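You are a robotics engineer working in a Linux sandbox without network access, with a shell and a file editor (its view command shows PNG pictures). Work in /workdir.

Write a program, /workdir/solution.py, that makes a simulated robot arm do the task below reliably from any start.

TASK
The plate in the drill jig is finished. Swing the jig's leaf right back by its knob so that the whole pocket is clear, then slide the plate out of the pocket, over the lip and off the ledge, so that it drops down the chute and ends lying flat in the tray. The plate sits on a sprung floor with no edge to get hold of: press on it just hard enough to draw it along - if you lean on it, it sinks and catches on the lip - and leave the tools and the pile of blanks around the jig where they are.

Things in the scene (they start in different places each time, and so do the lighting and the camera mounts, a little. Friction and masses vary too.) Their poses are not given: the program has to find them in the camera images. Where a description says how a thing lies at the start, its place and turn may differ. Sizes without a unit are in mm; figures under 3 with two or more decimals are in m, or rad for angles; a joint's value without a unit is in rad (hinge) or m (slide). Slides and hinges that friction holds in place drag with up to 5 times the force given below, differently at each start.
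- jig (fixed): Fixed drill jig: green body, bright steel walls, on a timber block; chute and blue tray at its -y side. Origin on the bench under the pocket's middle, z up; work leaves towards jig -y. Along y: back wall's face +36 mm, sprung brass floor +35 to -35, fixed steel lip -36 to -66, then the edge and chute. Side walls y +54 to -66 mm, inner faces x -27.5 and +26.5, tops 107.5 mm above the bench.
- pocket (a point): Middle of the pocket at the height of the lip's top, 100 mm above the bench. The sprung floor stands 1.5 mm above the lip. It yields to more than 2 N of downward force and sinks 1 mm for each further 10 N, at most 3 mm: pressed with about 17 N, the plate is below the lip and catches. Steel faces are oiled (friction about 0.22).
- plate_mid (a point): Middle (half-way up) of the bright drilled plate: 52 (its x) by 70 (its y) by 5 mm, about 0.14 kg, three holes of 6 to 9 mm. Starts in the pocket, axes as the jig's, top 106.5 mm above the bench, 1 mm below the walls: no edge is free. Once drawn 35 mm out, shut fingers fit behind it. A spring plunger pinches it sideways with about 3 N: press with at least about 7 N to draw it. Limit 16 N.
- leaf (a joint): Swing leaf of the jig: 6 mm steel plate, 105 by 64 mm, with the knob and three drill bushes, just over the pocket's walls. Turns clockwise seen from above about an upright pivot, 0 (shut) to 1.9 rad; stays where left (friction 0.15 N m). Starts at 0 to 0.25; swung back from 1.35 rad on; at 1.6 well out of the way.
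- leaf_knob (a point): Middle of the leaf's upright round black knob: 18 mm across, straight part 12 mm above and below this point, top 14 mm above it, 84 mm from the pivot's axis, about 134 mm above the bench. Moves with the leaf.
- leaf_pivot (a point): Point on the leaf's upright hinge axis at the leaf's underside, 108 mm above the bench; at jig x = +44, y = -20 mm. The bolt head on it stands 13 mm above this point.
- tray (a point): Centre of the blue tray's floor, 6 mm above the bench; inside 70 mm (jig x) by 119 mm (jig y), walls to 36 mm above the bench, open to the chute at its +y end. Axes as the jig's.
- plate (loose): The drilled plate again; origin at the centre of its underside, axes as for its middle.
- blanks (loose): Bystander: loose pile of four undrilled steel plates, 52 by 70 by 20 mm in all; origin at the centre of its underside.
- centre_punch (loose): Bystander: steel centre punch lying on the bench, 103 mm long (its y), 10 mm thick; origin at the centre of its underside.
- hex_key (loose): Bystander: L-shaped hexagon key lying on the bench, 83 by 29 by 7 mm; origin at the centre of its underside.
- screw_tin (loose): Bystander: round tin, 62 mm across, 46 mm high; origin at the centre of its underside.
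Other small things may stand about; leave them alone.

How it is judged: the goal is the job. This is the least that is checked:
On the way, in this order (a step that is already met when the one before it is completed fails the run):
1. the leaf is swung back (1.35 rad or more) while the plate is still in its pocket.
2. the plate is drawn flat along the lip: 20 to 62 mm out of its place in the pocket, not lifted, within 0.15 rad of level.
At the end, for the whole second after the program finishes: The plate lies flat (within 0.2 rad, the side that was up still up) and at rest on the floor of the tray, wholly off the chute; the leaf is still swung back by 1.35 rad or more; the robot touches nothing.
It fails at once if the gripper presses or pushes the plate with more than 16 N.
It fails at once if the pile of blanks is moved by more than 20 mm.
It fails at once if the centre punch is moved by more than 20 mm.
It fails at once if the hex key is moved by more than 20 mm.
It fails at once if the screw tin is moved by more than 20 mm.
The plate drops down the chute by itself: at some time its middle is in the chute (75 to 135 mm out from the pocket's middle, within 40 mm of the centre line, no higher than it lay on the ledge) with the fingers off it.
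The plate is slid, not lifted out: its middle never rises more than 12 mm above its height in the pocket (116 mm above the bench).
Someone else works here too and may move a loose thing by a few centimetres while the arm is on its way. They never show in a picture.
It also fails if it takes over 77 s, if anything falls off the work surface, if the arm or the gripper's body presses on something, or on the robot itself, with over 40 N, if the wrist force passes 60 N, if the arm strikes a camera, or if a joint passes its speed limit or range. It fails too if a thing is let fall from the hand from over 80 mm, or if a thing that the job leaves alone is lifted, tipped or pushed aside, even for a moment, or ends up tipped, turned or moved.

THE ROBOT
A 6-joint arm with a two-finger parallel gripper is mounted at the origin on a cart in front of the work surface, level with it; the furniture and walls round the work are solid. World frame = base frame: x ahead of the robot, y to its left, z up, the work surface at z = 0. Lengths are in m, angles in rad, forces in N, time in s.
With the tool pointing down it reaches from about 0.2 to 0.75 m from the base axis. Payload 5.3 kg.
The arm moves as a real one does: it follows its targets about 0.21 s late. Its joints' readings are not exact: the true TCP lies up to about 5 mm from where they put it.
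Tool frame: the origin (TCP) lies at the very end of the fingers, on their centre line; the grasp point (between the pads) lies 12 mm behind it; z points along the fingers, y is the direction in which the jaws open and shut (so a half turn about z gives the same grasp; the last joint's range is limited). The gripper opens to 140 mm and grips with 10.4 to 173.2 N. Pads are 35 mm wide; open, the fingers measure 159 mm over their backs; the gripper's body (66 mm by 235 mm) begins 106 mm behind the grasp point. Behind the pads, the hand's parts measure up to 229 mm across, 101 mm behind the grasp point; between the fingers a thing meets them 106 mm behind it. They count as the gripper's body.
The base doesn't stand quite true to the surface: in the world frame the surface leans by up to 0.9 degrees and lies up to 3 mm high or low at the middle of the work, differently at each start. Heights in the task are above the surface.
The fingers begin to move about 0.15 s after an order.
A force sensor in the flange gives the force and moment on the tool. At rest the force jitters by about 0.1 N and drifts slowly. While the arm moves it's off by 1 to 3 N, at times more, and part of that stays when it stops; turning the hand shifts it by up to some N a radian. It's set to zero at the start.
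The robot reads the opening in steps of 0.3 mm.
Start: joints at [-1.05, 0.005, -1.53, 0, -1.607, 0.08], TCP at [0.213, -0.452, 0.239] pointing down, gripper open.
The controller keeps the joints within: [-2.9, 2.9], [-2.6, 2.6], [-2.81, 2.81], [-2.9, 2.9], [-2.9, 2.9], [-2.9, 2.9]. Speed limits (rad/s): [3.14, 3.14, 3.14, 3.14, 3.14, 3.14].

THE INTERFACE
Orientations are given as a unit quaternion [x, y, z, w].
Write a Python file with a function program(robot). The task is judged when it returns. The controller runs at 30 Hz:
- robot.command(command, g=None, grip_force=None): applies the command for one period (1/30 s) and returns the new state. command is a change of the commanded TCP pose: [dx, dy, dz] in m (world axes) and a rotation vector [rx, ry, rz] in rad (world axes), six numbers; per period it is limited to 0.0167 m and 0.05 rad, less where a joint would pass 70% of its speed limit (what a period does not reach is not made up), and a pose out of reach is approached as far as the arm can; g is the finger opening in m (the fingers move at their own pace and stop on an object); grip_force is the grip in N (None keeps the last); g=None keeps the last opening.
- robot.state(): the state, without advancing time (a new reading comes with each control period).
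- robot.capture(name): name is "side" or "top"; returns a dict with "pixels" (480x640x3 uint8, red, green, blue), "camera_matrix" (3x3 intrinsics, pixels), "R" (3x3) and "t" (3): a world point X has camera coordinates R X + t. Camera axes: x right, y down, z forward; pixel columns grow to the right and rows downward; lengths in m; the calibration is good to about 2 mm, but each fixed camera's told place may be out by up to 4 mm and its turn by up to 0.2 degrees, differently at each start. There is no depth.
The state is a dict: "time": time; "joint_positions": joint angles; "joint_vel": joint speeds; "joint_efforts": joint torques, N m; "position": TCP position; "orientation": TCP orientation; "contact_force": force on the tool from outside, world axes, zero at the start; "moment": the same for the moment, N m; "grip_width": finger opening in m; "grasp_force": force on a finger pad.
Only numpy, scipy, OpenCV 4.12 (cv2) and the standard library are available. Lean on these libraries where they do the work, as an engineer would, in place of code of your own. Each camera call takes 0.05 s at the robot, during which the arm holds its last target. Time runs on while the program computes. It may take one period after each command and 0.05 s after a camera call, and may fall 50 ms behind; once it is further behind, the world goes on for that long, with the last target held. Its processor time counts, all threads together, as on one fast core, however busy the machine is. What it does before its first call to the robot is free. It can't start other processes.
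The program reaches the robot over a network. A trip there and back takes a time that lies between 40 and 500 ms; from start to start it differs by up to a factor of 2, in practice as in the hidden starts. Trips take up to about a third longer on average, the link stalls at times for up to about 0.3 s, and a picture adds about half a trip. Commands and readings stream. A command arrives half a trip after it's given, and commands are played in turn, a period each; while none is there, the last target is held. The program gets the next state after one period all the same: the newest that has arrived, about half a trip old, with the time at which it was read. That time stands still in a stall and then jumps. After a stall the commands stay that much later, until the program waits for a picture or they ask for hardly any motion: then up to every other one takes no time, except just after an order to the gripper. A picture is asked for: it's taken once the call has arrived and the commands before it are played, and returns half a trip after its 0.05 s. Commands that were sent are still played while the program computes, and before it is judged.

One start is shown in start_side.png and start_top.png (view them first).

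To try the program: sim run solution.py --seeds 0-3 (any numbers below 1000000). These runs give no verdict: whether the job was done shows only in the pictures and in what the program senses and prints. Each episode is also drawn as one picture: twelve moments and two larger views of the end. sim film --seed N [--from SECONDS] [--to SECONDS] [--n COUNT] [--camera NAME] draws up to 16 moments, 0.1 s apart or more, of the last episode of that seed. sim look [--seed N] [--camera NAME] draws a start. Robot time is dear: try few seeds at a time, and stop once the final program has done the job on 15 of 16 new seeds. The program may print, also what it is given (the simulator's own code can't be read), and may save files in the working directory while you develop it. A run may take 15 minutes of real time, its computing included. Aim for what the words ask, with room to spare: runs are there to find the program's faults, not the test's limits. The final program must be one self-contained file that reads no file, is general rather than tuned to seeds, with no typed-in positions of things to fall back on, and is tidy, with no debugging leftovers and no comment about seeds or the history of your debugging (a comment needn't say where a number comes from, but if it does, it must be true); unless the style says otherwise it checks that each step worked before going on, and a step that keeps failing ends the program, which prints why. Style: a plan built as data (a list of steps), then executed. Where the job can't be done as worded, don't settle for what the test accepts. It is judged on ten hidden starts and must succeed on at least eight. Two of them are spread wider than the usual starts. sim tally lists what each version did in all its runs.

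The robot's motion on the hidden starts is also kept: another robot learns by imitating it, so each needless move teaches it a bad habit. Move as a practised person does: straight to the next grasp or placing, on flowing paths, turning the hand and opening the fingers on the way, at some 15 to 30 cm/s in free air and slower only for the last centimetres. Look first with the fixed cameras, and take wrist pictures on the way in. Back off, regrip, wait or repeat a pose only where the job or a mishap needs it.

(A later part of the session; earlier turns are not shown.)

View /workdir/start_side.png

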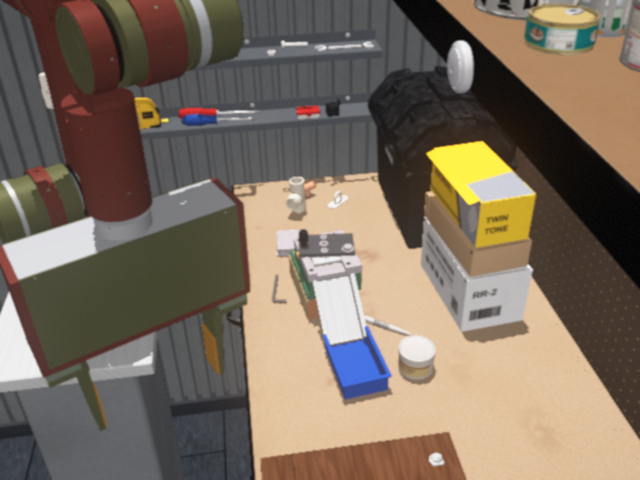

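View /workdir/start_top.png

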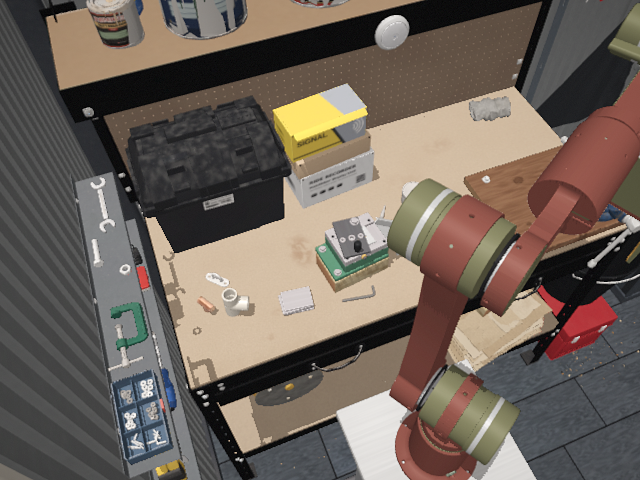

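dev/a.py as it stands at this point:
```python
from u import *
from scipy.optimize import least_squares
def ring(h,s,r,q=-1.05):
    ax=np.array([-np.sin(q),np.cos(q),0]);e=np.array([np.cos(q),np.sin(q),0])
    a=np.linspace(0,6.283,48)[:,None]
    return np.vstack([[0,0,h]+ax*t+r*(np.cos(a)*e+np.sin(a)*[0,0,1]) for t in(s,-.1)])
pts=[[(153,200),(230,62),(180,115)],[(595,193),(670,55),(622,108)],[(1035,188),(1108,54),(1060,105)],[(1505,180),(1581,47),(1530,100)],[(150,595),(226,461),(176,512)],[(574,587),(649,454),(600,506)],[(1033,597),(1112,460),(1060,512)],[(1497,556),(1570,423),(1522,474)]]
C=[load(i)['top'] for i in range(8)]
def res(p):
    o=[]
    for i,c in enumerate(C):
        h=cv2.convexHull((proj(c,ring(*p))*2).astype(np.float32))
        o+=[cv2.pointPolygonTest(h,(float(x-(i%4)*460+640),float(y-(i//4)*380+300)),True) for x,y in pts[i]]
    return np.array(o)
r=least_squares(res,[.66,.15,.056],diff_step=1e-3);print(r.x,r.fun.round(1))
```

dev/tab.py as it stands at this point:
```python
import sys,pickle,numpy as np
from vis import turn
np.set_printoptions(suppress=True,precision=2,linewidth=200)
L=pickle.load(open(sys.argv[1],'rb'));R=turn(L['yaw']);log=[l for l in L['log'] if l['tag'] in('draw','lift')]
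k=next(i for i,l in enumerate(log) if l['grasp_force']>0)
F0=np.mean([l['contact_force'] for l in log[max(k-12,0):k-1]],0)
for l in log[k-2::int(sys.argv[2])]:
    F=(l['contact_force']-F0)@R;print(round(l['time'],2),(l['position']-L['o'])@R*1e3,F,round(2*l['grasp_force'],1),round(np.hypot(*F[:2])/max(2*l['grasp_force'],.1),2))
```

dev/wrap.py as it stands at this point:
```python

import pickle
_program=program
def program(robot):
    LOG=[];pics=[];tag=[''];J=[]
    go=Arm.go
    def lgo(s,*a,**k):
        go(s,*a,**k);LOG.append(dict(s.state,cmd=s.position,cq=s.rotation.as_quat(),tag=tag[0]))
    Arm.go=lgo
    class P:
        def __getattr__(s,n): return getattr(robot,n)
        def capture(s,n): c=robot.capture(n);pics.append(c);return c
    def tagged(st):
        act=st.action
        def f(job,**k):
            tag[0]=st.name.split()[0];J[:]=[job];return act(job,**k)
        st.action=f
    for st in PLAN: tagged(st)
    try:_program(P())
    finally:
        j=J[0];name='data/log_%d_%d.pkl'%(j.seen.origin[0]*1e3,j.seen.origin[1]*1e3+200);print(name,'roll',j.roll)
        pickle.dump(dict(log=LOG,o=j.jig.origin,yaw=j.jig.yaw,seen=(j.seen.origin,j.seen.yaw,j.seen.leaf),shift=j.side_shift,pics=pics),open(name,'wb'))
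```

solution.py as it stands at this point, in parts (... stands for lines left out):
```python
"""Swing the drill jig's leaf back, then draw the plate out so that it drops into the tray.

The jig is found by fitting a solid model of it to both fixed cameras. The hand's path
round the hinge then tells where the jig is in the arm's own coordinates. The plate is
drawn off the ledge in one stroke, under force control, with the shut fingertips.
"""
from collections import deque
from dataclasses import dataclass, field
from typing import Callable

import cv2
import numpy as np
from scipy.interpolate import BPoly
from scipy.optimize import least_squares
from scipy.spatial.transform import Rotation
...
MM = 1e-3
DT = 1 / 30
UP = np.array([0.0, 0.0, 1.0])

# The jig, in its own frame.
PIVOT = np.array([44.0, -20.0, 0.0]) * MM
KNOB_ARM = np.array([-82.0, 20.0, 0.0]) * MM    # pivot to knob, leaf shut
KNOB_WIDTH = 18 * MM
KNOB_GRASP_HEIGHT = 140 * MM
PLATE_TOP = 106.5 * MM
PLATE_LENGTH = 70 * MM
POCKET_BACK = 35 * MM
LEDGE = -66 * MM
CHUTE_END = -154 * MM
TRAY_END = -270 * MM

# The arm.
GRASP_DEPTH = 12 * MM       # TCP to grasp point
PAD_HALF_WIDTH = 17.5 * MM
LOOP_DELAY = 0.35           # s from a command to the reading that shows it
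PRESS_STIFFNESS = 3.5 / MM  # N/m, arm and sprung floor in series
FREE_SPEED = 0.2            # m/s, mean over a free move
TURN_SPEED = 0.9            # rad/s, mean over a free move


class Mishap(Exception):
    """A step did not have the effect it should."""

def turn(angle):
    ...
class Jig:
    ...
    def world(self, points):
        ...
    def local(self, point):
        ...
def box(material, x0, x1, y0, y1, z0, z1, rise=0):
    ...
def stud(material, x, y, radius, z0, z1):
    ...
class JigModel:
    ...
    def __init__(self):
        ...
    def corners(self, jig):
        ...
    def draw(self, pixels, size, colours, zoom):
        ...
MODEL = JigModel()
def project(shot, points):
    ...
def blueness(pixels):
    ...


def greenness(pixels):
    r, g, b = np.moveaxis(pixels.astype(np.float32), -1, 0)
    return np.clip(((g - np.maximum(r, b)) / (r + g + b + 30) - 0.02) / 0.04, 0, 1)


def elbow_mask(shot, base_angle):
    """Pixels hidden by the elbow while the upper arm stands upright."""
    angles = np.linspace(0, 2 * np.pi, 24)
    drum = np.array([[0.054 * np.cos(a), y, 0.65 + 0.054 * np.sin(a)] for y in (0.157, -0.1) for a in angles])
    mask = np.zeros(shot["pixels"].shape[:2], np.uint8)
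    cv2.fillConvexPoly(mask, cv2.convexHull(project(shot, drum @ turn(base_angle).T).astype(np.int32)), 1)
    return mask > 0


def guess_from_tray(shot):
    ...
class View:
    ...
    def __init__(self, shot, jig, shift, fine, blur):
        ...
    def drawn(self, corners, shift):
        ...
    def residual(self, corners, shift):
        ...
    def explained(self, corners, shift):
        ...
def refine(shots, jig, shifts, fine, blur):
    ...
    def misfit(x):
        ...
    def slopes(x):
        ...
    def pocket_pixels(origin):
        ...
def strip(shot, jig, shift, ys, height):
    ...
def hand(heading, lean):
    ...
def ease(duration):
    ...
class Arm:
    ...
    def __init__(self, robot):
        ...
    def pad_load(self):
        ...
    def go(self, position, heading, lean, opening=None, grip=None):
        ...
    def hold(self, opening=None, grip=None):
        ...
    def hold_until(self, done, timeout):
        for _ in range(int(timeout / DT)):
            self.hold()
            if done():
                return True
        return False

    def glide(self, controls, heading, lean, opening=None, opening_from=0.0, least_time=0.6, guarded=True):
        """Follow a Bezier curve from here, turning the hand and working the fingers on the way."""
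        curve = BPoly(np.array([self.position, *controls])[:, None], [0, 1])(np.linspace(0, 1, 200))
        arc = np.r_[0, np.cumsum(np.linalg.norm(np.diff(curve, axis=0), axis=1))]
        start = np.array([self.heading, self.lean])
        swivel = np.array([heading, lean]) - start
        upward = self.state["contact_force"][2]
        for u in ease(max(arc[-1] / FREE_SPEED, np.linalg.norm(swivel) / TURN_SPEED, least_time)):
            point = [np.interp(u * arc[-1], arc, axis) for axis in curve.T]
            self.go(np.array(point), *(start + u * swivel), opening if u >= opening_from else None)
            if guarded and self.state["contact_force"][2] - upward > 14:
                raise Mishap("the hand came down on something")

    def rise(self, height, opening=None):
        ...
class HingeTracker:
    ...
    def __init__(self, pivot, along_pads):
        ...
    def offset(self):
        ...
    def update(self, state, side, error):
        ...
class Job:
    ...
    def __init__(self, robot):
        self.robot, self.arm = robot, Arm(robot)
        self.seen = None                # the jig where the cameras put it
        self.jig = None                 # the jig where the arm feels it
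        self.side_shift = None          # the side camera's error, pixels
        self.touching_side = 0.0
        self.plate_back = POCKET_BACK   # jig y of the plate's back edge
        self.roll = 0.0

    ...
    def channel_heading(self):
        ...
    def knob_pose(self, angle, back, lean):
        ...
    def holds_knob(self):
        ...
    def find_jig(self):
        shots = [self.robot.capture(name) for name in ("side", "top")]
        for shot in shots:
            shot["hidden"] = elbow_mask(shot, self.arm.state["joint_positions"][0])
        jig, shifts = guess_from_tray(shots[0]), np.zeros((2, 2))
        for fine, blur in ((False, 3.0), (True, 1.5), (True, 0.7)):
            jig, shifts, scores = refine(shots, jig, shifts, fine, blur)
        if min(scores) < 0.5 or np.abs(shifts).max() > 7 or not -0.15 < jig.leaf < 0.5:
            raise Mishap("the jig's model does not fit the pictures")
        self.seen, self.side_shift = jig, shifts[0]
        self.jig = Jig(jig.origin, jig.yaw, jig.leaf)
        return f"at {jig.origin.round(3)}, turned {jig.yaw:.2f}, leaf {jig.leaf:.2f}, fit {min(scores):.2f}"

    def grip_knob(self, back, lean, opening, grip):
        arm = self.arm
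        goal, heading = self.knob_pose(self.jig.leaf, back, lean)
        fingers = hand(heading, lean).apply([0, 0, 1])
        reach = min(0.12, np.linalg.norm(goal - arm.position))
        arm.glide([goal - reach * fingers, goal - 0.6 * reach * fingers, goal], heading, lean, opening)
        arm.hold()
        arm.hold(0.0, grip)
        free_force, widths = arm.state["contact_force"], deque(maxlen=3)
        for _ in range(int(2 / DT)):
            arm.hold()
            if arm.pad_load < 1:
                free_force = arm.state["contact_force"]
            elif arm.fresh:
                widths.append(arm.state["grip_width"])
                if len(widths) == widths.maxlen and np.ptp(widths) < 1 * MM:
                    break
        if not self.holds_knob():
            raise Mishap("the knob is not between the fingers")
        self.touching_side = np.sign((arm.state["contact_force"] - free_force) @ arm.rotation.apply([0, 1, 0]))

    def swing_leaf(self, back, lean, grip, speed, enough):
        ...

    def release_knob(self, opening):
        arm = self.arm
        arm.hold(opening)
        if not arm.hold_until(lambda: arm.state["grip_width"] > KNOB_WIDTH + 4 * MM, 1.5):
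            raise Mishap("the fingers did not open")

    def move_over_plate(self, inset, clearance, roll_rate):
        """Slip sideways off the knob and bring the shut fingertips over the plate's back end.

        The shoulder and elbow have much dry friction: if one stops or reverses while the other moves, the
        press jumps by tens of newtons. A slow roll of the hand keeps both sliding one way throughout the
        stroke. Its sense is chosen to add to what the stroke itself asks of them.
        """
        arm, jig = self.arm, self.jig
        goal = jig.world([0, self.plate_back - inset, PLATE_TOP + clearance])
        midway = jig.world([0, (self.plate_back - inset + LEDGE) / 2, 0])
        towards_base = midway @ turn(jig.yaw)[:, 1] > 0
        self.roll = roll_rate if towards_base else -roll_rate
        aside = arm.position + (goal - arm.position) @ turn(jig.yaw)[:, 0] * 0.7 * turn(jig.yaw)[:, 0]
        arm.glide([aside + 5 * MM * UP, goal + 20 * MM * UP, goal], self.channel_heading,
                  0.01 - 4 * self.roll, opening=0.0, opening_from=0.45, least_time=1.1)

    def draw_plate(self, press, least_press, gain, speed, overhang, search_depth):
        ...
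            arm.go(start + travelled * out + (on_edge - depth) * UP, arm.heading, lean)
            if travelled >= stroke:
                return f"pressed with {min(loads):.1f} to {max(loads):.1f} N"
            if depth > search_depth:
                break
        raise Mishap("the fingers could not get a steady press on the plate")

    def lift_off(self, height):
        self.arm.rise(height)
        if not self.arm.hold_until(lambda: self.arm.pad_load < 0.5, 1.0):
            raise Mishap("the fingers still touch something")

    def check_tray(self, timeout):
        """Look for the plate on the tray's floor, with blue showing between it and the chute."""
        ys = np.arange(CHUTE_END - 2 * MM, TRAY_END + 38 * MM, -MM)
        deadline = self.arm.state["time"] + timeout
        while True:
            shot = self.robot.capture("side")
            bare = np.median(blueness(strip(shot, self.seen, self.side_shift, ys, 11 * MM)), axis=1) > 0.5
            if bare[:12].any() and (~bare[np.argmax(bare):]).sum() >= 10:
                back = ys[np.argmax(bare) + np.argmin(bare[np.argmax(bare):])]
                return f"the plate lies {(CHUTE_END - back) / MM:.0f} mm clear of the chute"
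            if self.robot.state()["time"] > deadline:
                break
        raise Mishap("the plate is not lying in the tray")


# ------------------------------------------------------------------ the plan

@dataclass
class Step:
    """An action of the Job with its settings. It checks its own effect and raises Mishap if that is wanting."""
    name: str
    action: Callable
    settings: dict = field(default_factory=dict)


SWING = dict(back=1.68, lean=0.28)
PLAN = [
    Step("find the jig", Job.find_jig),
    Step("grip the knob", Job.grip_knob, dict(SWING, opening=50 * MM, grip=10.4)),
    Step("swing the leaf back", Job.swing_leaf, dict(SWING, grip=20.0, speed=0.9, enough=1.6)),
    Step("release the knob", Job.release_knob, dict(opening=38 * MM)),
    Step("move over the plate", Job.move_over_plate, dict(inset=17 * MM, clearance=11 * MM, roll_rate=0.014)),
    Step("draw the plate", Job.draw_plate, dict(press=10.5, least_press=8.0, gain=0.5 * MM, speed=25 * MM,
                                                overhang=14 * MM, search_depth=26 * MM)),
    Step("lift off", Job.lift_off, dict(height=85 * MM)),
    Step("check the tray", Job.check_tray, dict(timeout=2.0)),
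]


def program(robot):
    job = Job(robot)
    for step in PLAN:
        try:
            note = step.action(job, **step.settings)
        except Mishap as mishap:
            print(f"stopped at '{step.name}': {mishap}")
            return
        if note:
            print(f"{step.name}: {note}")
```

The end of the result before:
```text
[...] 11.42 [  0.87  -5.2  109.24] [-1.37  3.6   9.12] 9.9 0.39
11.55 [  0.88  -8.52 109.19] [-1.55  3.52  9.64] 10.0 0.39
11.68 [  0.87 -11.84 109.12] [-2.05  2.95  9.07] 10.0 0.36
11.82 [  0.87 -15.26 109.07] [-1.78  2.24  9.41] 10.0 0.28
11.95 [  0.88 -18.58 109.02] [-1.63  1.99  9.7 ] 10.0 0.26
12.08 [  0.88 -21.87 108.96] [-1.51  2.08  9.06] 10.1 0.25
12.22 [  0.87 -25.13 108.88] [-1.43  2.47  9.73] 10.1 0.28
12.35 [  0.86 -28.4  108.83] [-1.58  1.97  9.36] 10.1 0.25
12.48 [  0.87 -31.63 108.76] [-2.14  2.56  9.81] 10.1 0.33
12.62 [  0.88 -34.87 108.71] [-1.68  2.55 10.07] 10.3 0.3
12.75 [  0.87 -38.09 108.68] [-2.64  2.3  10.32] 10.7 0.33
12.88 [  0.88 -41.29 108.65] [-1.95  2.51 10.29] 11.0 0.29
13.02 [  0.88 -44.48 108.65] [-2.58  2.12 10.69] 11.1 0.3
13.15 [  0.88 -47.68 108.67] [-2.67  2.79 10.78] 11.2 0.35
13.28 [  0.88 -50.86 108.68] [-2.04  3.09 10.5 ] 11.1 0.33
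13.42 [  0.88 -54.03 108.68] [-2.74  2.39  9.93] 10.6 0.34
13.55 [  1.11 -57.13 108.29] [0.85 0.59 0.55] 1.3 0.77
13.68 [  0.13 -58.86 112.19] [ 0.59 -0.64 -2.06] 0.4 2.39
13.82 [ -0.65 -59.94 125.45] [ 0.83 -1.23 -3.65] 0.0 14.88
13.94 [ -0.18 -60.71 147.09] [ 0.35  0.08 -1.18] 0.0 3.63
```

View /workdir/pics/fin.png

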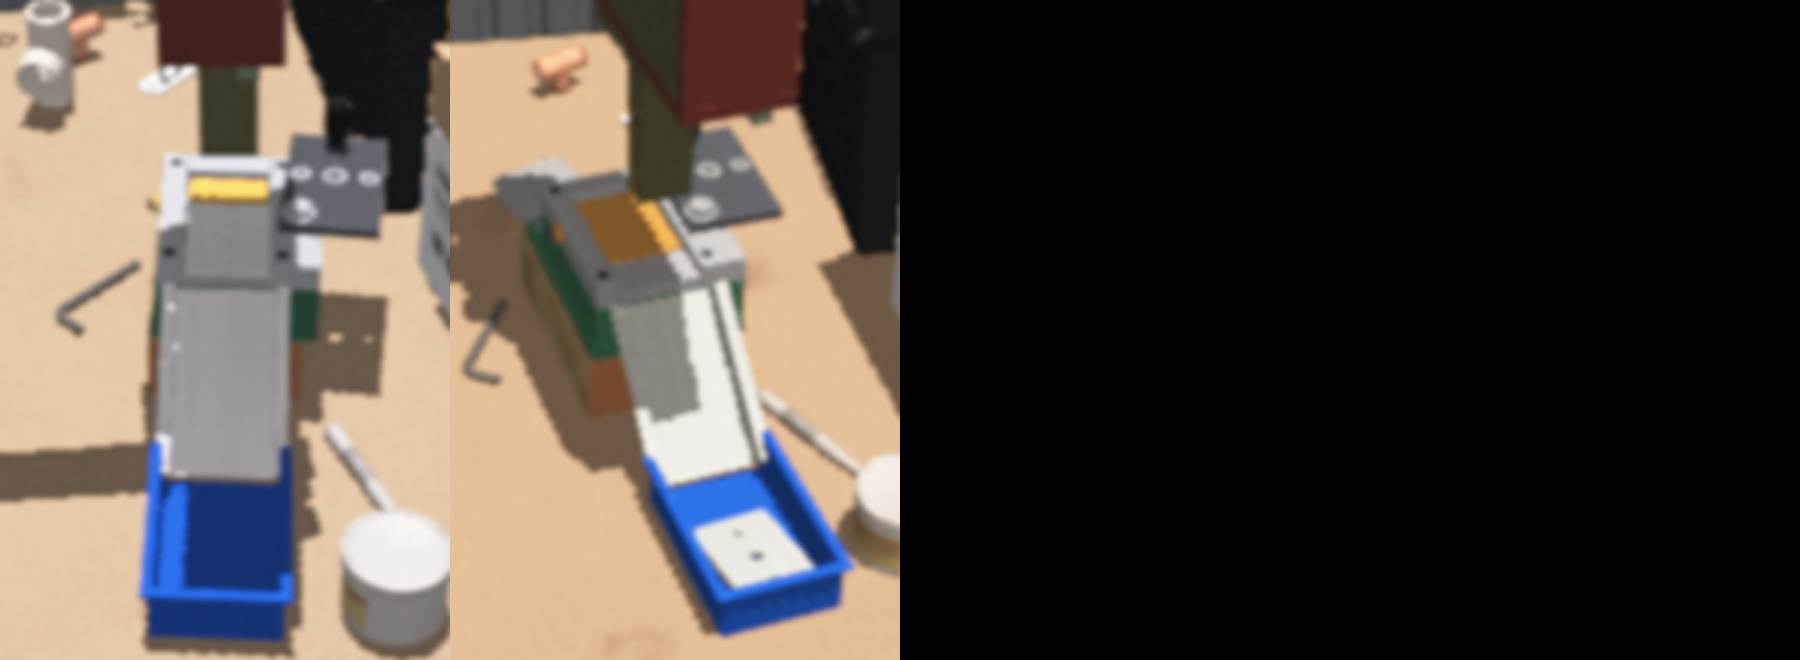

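```bash
cd /workdir; python3 - <<'E'
s=open('solution.py').read()
def rep(a,b):
    global s
    assert s.count(a)==1,a
    s=s.replace(a,b)
rep("from collections import deque","from collections import Counter, deque")
rep("KNOB_GRASP_HEIGHT = 140 * MM","KNOB_GRASP_HEIGHT = 143 * MM")
rep("""LOOP_DELAY = 0.35           # s from a command to the reading that shows it
PRESS_STIFFNESS = 3.5 / MM  # N/m, arm and sprung floor in series
""","""WRIST_LENGTH = 0.43         # TCP to wrist centre
LOOP_DELAY = 0.35           # s from a command to the reading that shows it
PRESS_STIFFNESS = 3.5 / MM  # N/m, arm and sprung floor in series
SIDE_GIVE = 0.08 * MM       # m the fingertips spring outwards for each N of press
BUMP_FORCE = 15.0           # N upwards that ends a free move
""")
rep("""        upward = self.state["contact_force"][2]
""","")
rep("""if guarded and self.state["contact_force"][2] - upward > 14:""","""if guarded and self.state["contact_force"][2] > BUMP_FORCE:""")
rep("""    def glide(self, controls, heading, lean, opening=None, opening_from=0.0, least_time=0.6, guarded=True):""",
"""    def glide(self, controls, heading, lean, opening=None, opening_from=0.0, least_time=0.6, turn_late=False,
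              guarded=True):""")
rep("""*(start + u * swivel), opening""","""*(start + (u * u if turn_late else u) * swivel), opening""")
rep("""        self.roll = 0.0
""","")
rep("""        arm.hold()
        arm.hold(0.0, grip)""","""        arm.hold_until(lambda: np.linalg.norm(arm.state["position"] - goal) < 8 * MM, 1.0)
        arm.hold(0.0, grip)""")
rep("min(scores) < 0.5","np.mean(scores) < 0.4")
a=s.index("    def move_over_plate");b=s.index("    def lift_off")
s=s[:a]+'''    def let_go(self, opening, height):
        self.release_knob(opening)
        self.arm.rise(height)

    def roll_for_stroke(self, point):
        """Roll per metre of stroke that keeps the wrist from being drawn towards the base."""
        return max(0.0, point[:2] @ turn(self.jig.yaw)[:2, 1] / np.linalg.norm(point[:2])) / WRIST_LENGTH

    def move_over_plate(self, inset, clearance, roll_rate, roll_time):
        """Slip sideways off the knob and bring the shut fingertips over the plate's back end.

        The hand arrives with as much lean left as the stroke will use up, and already rolling.
        """
        arm, jig = self.arm, self.jig
        y = self.plate_back - inset
        lean = roll_rate * roll_time + (y - LEDGE) * self.roll_for_stroke(jig.world([0, (y + LEDGE) / 2, 0]))
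        goal = jig.world([0, y, PLATE_TOP + clearance + PAD_HALF_WIDTH * lean])
        aside = jig.world(jig.local(arm.position) * [0.3, 1, 1]) + 5 * MM * UP
        arm.glide([aside, goal + 20 * MM * UP, goal], self.channel_heading, lean,
                  opening=0.0, opening_from=0.45, least_time=1.1, turn_late=True)

    def draw_plate(self, press, late_press, pinched_for, least_press, gain, speed, roll_rate, search_depth):
        """Come down on the plate and draw it until the fingertips reach the ledge's edge.

        The shoulder and elbow have much dry friction: if one sticks or reverses while the other moves, the
        press jumps by tens of newtons. A slow roll of the hand keeps both sliding one way throughout.
        """
        arm = self.arm
        across, back, _ = turn(self.jig.yaw).T
        start, first_lean = arm.position, arm.lean
        stroke = self.jig.local(start)[1] - LEDGE
        depth = travelled = pace = drift = 0.0
        depths = deque([0.0], maxlen=int(LOOP_DELAY / DT) + 1)
        free_forces = deque([arm.state["contact_force"]], maxlen=10)
        touched, loads = False, []
        for _ in range(int(12 / DT)):
            force = arm.state["contact_force"] - np.median(free_forces, axis=0)
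            load = max(arm.pad_load, force[2] - 3)
            touched = load > 0.5 or bool(loads)
            if not touched:
                free_forces.append(arm.state["contact_force"])
            if loads or load > least_press:
                loads.append(load)
                pace = min(speed, pace + speed * DT / 0.3)
                travelled += pace * DT
            expected = load + PRESS_STIFFNESS * (depth - depths[0]) if touched else 0.0
            if arm.fresh:
                wanted = np.interp(travelled, [pinched_for, pinched_for + 20 * MM], [press, late_press])
                depth += gain * (wanted - expected) * DT
                drift += 0.4 * gain * (force @ across) * DT * touched
            depths.append(depth)
            lean = arm.lean - (roll_rate + pace * self.roll_for_stroke(arm.position)) * DT
            on_edge = PAD_HALF_WIDTH * (abs(lean) - abs(first_lean))
            sideways = np.clip(drift - SIDE_GIVE * expected, -3 * MM, 3 * MM)
            arm.go(start - travelled * back + sideways * across + (on_edge - depth) * UP, arm.heading, lean)
            if travelled >= stroke:
                return f"mean press {np.mean(loads):.1f} N, at most {max(loads):.1f} N"
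            if depth > search_depth:
                break
        raise Mishap("the fingers could not get a steady press on the plate")

'''+s[b:]
a=s.index("    def check_tray")
s=s[:a]+'''    def check_tray(self, timeout):
        """Look for the plate on the tray's floor, with blue showing between it and the chute."""
        ys = np.arange(CHUTE_END - 2 * MM, TRAY_END + 38 * MM, -MM)
        deadline = self.arm.state["time"] + timeout
        while self.robot.state()["time"] < deadline:
            colours = strip(self.robot.capture("side"), self.seen, self.side_shift, ys, 11 * MM)
            bare = np.median(blueness(colours), axis=1) > 0.5
            covered = ~bare & np.logical_or.accumulate(bare)
            if bare[:12].any() and covered.sum() >= 10:
                return f"the plate lies {(CHUTE_END - ys[covered][0]) / MM:.0f} mm clear of the chute"
        raise Mishap("the plate is not lying in the tray")

    def find_plate(self):
        """The brass floor shows as far as the plate has been drawn."""
        ys = np.arange(POCKET_BACK - 4 * MM, LEDGE, -MM)
        brass = np.median(brassiness(strip(self.robot.capture("side"), self.seen, self.side_shift, ys, PLATE_TOP)), 1)
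        self.plate_back = ys[brass > 0.5].min(initial=POCKET_BACK)
        if self.plate_back < LEDGE + PLATE_LENGTH / 2 - 6 * MM:
            raise Mishap("the plate has left the ledge, so it cannot be drawn again")
        return f"drawn {(POCKET_BACK - self.plate_back) / MM:.0f} mm so far"

    def lean_back(self, lean, height):
        self.arm.glide([self.jig.world([0, self.plate_back, PLATE_TOP + height])], self.channel_heading, lean,
                       least_time=0.9, guarded=False)


# ------------------------------------------------------------------ the plan

@dataclass
class Step:
    """An action of the Job with its settings. The action checks its own effect and raises Mishap if it is wanting.

    After a mishap the `recovery` steps are run and the plan resumes at the step named `resume`.
    """
    name: str
    action: Callable
    settings: dict = field(default_factory=dict)
    recovery: tuple = ()
    resume: str = ""
    tries: int = 2

    def run(self, job):
        note = self.action(job, **self.settings)
        if note:
            print(f"{self.name}: {note}")


SWING = dict(back=1.68, lean=0.30)
ROLL = dict(roll_rate=0.014)

LET_GO = Step("let go", Job.let_go, dict(opening=50 * MM, height=45 * MM))
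LIFT_OFF = Step("lift off", Job.lift_off, dict(height=85 * MM))
FIND_PLATE = Step("find the plate", Job.find_plate)
LEAN_BACK = Step("lean back", Job.lean_back, dict(lean=SWING["lean"], height=45 * MM))

PLAN = [
    Step("find the jig", Job.find_jig, tries=3),
    Step("grip the knob", Job.grip_knob, dict(SWING, opening=50 * MM, grip=10.4), recovery=(LET_GO,), tries=3),
    Step("swing the leaf back", Job.swing_leaf, dict(SWING, grip=20.0, speed=0.9, enough=1.6),
         recovery=(LET_GO,), resume="grip the knob", tries=3),
    Step("release the knob", Job.release_knob, dict(opening=38 * MM)),
    Step("move over the plate", Job.move_over_plate, dict(ROLL, inset=15 * MM, clearance=11 * MM, roll_time=7.0),
         recovery=(LEAN_BACK,)),
    Step("draw the plate", Job.draw_plate,
         dict(ROLL, press=12.5, late_press=10.5, pinched_for=50 * MM, least_press=10.0, gain=0.45 * MM,
              speed=25 * MM, search_depth=26 * MM),
         recovery=(LIFT_OFF, FIND_PLATE, LEAN_BACK), resume="move over the plate"),
    LIFT_OFF,
    Step("check the tray", Job.check_tray, dict(timeout=1.5),
         recovery=(FIND_PLATE, LEAN_BACK), resume="move over the plate", tries=4),
]


def program(robot):
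    job, failures = Job(robot), Counter()
    names = [step.name for step in PLAN]
    index = 0
    while index < len(PLAN):
        step = PLAN[index]
        try:
            step.run(job)
            index += 1
        except Mishap as mishap:
            print(f"{step.name} failed: {mishap}")
            failures[step.name] += 1
            try:
                for remedy in step.recovery:
                    remedy.run(job)
            except Mishap as further:
                print(f"giving up: {further}")
                return
            if failures[step.name] >= step.tries:
                print(f"giving up: '{step.name}' failed {step.tries} times")
                return
            index = names.index(step.resume or step.name)
    print("done")
'''
rep('''def elbow_mask''','''def brassiness(pixels):
    r, g, b = np.moveaxis(pixels.astype(np.float32), -1, 0)
    return np.clip(((r - b) / (r + g + b + 30) - 0.08) / 0.1, 0, 1)


def elbow_mask''')
rep("        touched, loads = False, []\n","        loads = []\n")
open('solution.py','w').write(s)
E
sed -i "s/print(name,'roll',j.roll)/print(name)/" dev/wrap.py
cat > dev/fp.py <<'E'
import sys,pickle;sys.path.insert(0,'.')
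from solution import *
for f in sys.argv[1:]:
    L=pickle.load(open(f,'rb'))
    class R:
        state=lambda s:L['log'][-1]
        capture=lambda s,n:L['pics'][-1]
    j=Job(R());j.seen=Jig(*L['seen']);j.side_shift=L['shift']
    try:print(j.find_plate())
    except Mishap as m:print(m,j.plate_back)
E
python3 dev/fp.py data/log_541_176.pkl data/log_498_215.pkl
cat solution.py dev/wrap.py > dev/logged.py; sim run dev/logged.py --seeds 0;  python3 dev/pl.py data/log_541_176.pkl move,draw,lift;python3 dev/tab.py data/log_541_176.pkl 4
```

View /workdir/pics/plot.png

```text
drawn 30 mm so far
the plate has left the ledge, so it cannot be drawn again -0.04400000000000007
seed 0: ran (15.76 s, 0.3 s of it while the program computed)
  peaks (forces smoothed over 0.04 s; joint_speed as a share of its limit): {'wrist_N': 21.81, 'joint_speed': 0.59}
  printed:
    find the jig: at [ 0.541 -0.024  0.001], turned -0.22, leaf 0.22, fit 0.78
    swing the leaf back: hinge felt [4.7 1.2] mm from where it was seen
    draw the plate: mean press 10.9 N, at most 11.7 N
    check the tray: the plate lies 13 mm clear of the chute
    done
    data/log_541_176.pkl
seed 0 drawn, picture: /workdir/pics/film_13_0.png
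1 run
8.83 [  0.12  19.76 112.57] [-0.19  0.02 -0.12] 0.0 1.96
8.97 [  0.16  19.75 111.9 ] [-0.95 -0.35  2.32] 2.0 0.5
9.1 [  0.18  19.78 111.47] [-1.82 -0.32  4.88] 4.9 0.38
9.23 [  0.17  19.79 111.24] [-1.52 -0.49  6.64] 6.5 0.24
9.37 [  0.16  19.78 111.12] [-0.99 -0.46  7.32] 7.2 0.15
9.5 [  0.16  19.79 110.99] [-1.5  -0.57  7.94] 8.0 0.2
9.63 [  0.17  19.77 110.88] [-1.42 -0.53  8.81] 8.7 0.17
9.77 [  0.18  19.79 110.79] [-1.77 -0.76  9.57] 9.2 0.21
9.9 [  0.18  19.77 110.69] [-1.67 -0.7   9.99] 9.7 0.19
10.03 [  0.18  19.78 110.6 ] [-1.57 -0.77 10.27] 10.1 0.17
10.17 [  0.18  19.78 110.54] [-1.72 -0.64 10.85] 10.4 0.18
10.3 [  0.18  19.74 110.46] [-1.4   0.35 11.09] 10.6 0.14
10.43 [  0.19  19.58 110.4 ] [-1.26  4.02 10.47] 10.1 0.42
10.57 [  0.19  17.83 110.27] [-1.24  4.2  10.46] 10.2 0.43
10.7 [  0.2   14.92 110.18] [-0.69  4.64 10.96] 10.5 0.45
10.83 [  0.22  11.74 110.08] [-1.34  4.48 10.83] 10.7 0.44
10.97 [  0.24   8.43 109.99] [-0.94  4.92 10.74] 10.9 0.46
11.1 [  0.25   5.09 109.88] [-0.96  4.09 10.85] 11.0 0.38
11.23 [  0.27   1.75 109.79] [-1.14  4.97 11.09] 11.1 0.46
11.37 [  0.28  -1.61 109.69] [-1.15  4.38 11.31] 11.2 0.41
11.5 [  0.3   -4.94 109.61] [-0.77  4.59 10.64] 11.2 0.42
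11.63 [  0.31  -8.31 109.51] [-0.72  4.21 12.07] 11.2 0.38
11.77 [  0.27 -12.15 109.39] [-0.69  2.54 11.52] 11.3 0.23
11.9 [  0.29 -15.85 109.31] [-0.02  2.68 11.5 ] 11.3 0.24
12.03 [  0.23 -18.9  109.19] [-0.48  2.42 11.24] 11.4 0.22
12.17 [  0.23 -22.3  109.09] [-0.55  2.72 11.31] 11.4 0.24
12.3 [  0.24 -25.66 109.01] [-0.9   3.08 11.55] 11.5 0.28
12.43 [  0.24 -28.99 108.93] [-0.67  3.05 11.85] 11.5 0.27
12.57 [  0.24 -32.32 108.85] [-0.47  3.57 11.81] 11.5 0.31
12.7 [  0.25 -35.64 108.79] [-0.3   2.75 11.93] 11.5 0.24
12.83 [  0.23 -38.98 108.75] [-0.43  2.94 12.3 ] 11.6 0.26
12.97 [  0.24 -42.29 108.72] [-0.09  2.7  12.65] 11.7 0.23
13.1 [  0.26 -45.63 108.72] [-0.26  3.42 11.91] 11.7 0.29
13.23 [  0.28 -49.02 108.73] [-0.23  2.86 11.98] 11.6 0.25
13.37 [  0.04 -52.57 108.36] [-0.02  0.46  1.23] 1.0 0.44
13.5 [ -0.13 -56.12 108.18] [-0.9   2.84  9.35] 8.8 0.34
13.63 [ -0.07 -59.4  108.09] [-0.78  2.39 10.2 ] 9.9 0.25
13.77 [ -0.02 -62.41 108.04] [-0.29  2.54 10.11] 9.2 0.28
13.9 [ -0.93 -65.16 109.17] [ 0.01 -0.51  1.8 ] 2.0 0.25
14.03 [ -2.41 -66.59 117.86] [-0.89 -1.18  0.02] 1.3 1.1
14.17 [ -2.37 -66.83 137.82] [-0.45  0.47  0.74] 0.0 6.51
```

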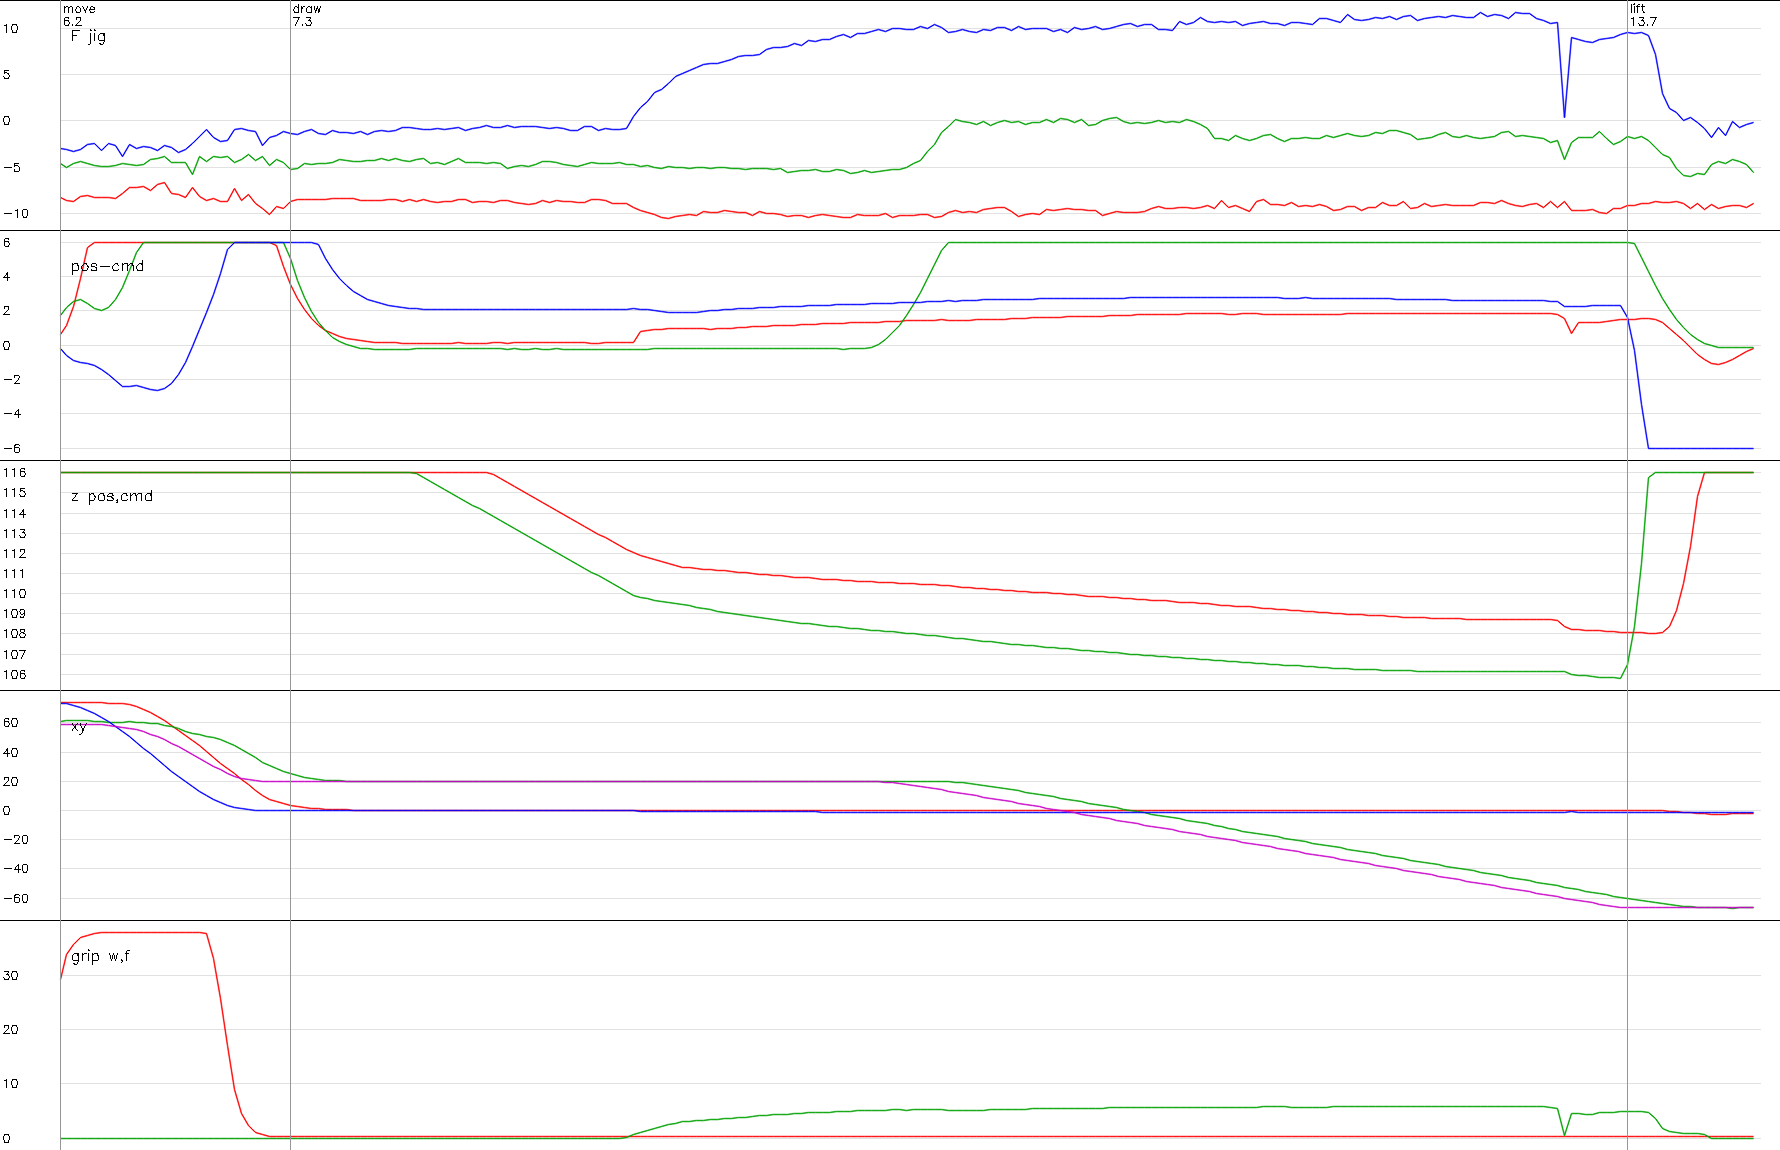

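```bash
cd /workdir; sim film --seed 0 --from 13.6 --to 15.7 --n 16 --camera side; python3 dev/tab.py data/log_541_176.pkl 1 | tail -32
cat > dev/loop.py <<'E'
import numpy as np,pickle,glob
from collections import deque
for f in glob.glob('data/log_*'):
    t=np.array([l['time'] for l in pickle.load(open(f,'rb'))['log']]);d=np.diff(t);print(f,len(t),(d<=0).sum(),np.round(d[d>.05],2))
DT=1/30
def run(gain,k,extra,vmax,K=3.5,win=11,press=12.5):
    q=deque([0.]*(4+extra));z=z1=0;d=0;D=deque([0.],maxlen=win);out=[]
    for i in range(200):
        u=q.popleft();z1+=(u-z1)*.4;z+=(z1-z)*.25;F=max(0,k*(z-8));out.append(F)
        e=F+K*(d-D[0]) if F>.5 else 0
        d+=min(vmax,gain*(press-e))*DT;D.append(d);q.append(d)
    o=np.array(out);return round(o.max(),1),round((np.argmax(o>11)-np.argmax(o>0))*DT,2)
for gain,vmax,win in((.45,9,11),(.7,5.5,11),(.7,5,11),(.7,4.5,11),(.7,5,14),(1,5,14),(1,4.5,14)):
    print(gain,vmax,win,[[tuple(map(float,run(gain,k,e,vmax,win=win))) for e in(0,4,9)] for k in(3.5,4.5)])
E
python3 dev/loop.py
```

```text
picture: /workdir/pics/part_0_0.png
13.23 [  0.28 -49.02 108.73] [-0.23  2.86 11.98] 11.6 0.25
13.27 [  0.27 -49.87 108.72] [-0.68  2.73 11.75] 11.5 0.24
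13.3 [  0.27 -50.73 108.7 ] [-0.07  2.32 11.42] 11.4 0.2
13.33 [  0.23 -51.58 108.67] [-0.63  2.45 11.46] 10.8 0.23
13.37 [  0.04 -52.57 108.36] [-0.02  0.46  1.23] 1.0 0.44
13.4 [ -0.09 -53.47 108.22] [-0.98  2.22  9.83] 8.9 0.27
13.43 [ -0.12 -54.35 108.21] [-0.97  2.83  9.69] 8.9 0.34
13.47 [ -0.15 -55.22 108.18] [-0.97  2.81  9.43] 8.8 0.34
13.5 [ -0.13 -56.12 108.18] [-0.9   2.84  9.35] 8.8 0.34
13.53 [ -0.13 -56.99 108.15] [-1.28  3.5   9.65] 9.4 0.4
13.57 [ -0.13 -57.88 108.13] [-1.32  2.73  9.82] 9.4 0.32
13.6 [ -0.1  -58.73 108.11] [-0.77  2.01  9.93] 9.5 0.23
13.63 [ -0.07 -59.4  108.09] [-0.78  2.39 10.2 ] 9.9 0.25
13.67 [ -0.06 -60.06 108.07] [-0.5   2.88 10.4 ] 10.0 0.29
13.7 [ -0.04 -60.77 108.06] [-0.46  2.75 10.33] 9.9 0.28
13.73 [ -0.03 -61.58 108.05] [-0.3   2.97 10.43] 9.8 0.3
13.77 [ -0.02 -62.41 108.04] [-0.29  2.54 10.11] 9.2 0.28
13.8 [ -0.06 -63.21 108.04] [-0.07  1.72  8.08] 7.1 0.24
13.83 [ -0.25 -63.93 108.08] [-0.1   0.96  3.85] 3.6 0.27
13.87 [ -0.59 -64.59 108.37] [-0.11  0.7   2.15] 2.4 0.3
13.9 [ -0.93 -65.16 109.17] [ 0.01 -0.51  1.8 ] 2.0 0.25
13.93 [ -1.29 -65.65 110.48] [-0.27 -1.31  0.92] 1.7 0.78
13.97 [ -1.7  -66.03 112.35] [-0.8  -1.44  1.21] 1.7 0.99
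14.0 [ -2.09 -66.36 114.81] [-0.29 -1.04  0.67] 1.6 0.69
14.03 [ -2.41 -66.59 117.86] [-0.89 -1.18  0.02] 1.3 1.1
14.07 [ -2.62 -66.72 121.68] [-0.3  -0.13 -0.95] 0.0 3.29
14.1 [ -2.66 -66.8  126.45] [-0.81  0.26  0.1 ] 0.0 8.47
14.13 [ -2.57 -66.82 131.9 ] [-0.61  0.05 -0.7 ] 0.0 6.08
14.17 [ -2.37 -66.83 137.82] [-0.45  0.47  0.74] 0.0 6.51
14.2 [ -2.17 -66.82 143.95] [-0.48  0.26  0.13] 0.0 5.43
14.23 [ -1.95 -66.81 150.09] [-0.68 -0.1   0.49] 0.0 6.85
14.27 [ -1.77 -66.8  156.05] [-0.3  -0.98  0.7 ] 0.0 10.25
data/log_453.pkl 322 6 [0.23 0.43]
data/log_541_176.pkl 411 0 []
data/log_541.pkl 913 7 [0.34 0.34 0.33 0.1  0.22 0.51]
data/log_498_215.pkl 398 0 []
0.45 9 11 [[(12.5, 1.43), (12.5, 0.9), (14.2, 0.6)], [(12.5, 0.93), (13.1, 0.5), (16.8, 0.43)]]
0.7 5.5 11 [[(12.5, 1.1), (12.6, 0.73), (14.9, 0.57)], [(12.5, 0.73), (13.6, 0.47), (17.4, 0.43)]]
0.7 5 11 [[(12.5, 1.13), (12.6, 0.8), (14.6, 0.67)], [(12.5, 0.77), (13.5, 0.53), (16.9, 0.5)]]
0.7 4.5 11 [[(12.5, 1.17), (12.6, 0.87), (14.4, 0.73)], [(12.5, 0.83), (13.4, 0.6), (16.4, 0.57)]]
0.7 5 14 [[(12.5, 1.43), (12.5, 1.03), (13.5, 0.7)], [(12.5, 1.0), (12.6, 0.6), (15.5, 0.5)]]
1 5 14 [[(12.5, 1.27), (12.5, 0.9), (13.9, 0.67)], [(12.5, 0.9), (12.7, 0.57), (15.9, 0.5)]]
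1 4.5 14 [[(12.5, 1.27), (12.5, 0.97), (13.7, 0.73)], [(12.5, 0.93), (12.7, 0.63), (15.5, 0.57)]]
```

View /workdir/pics/part_0_0.png

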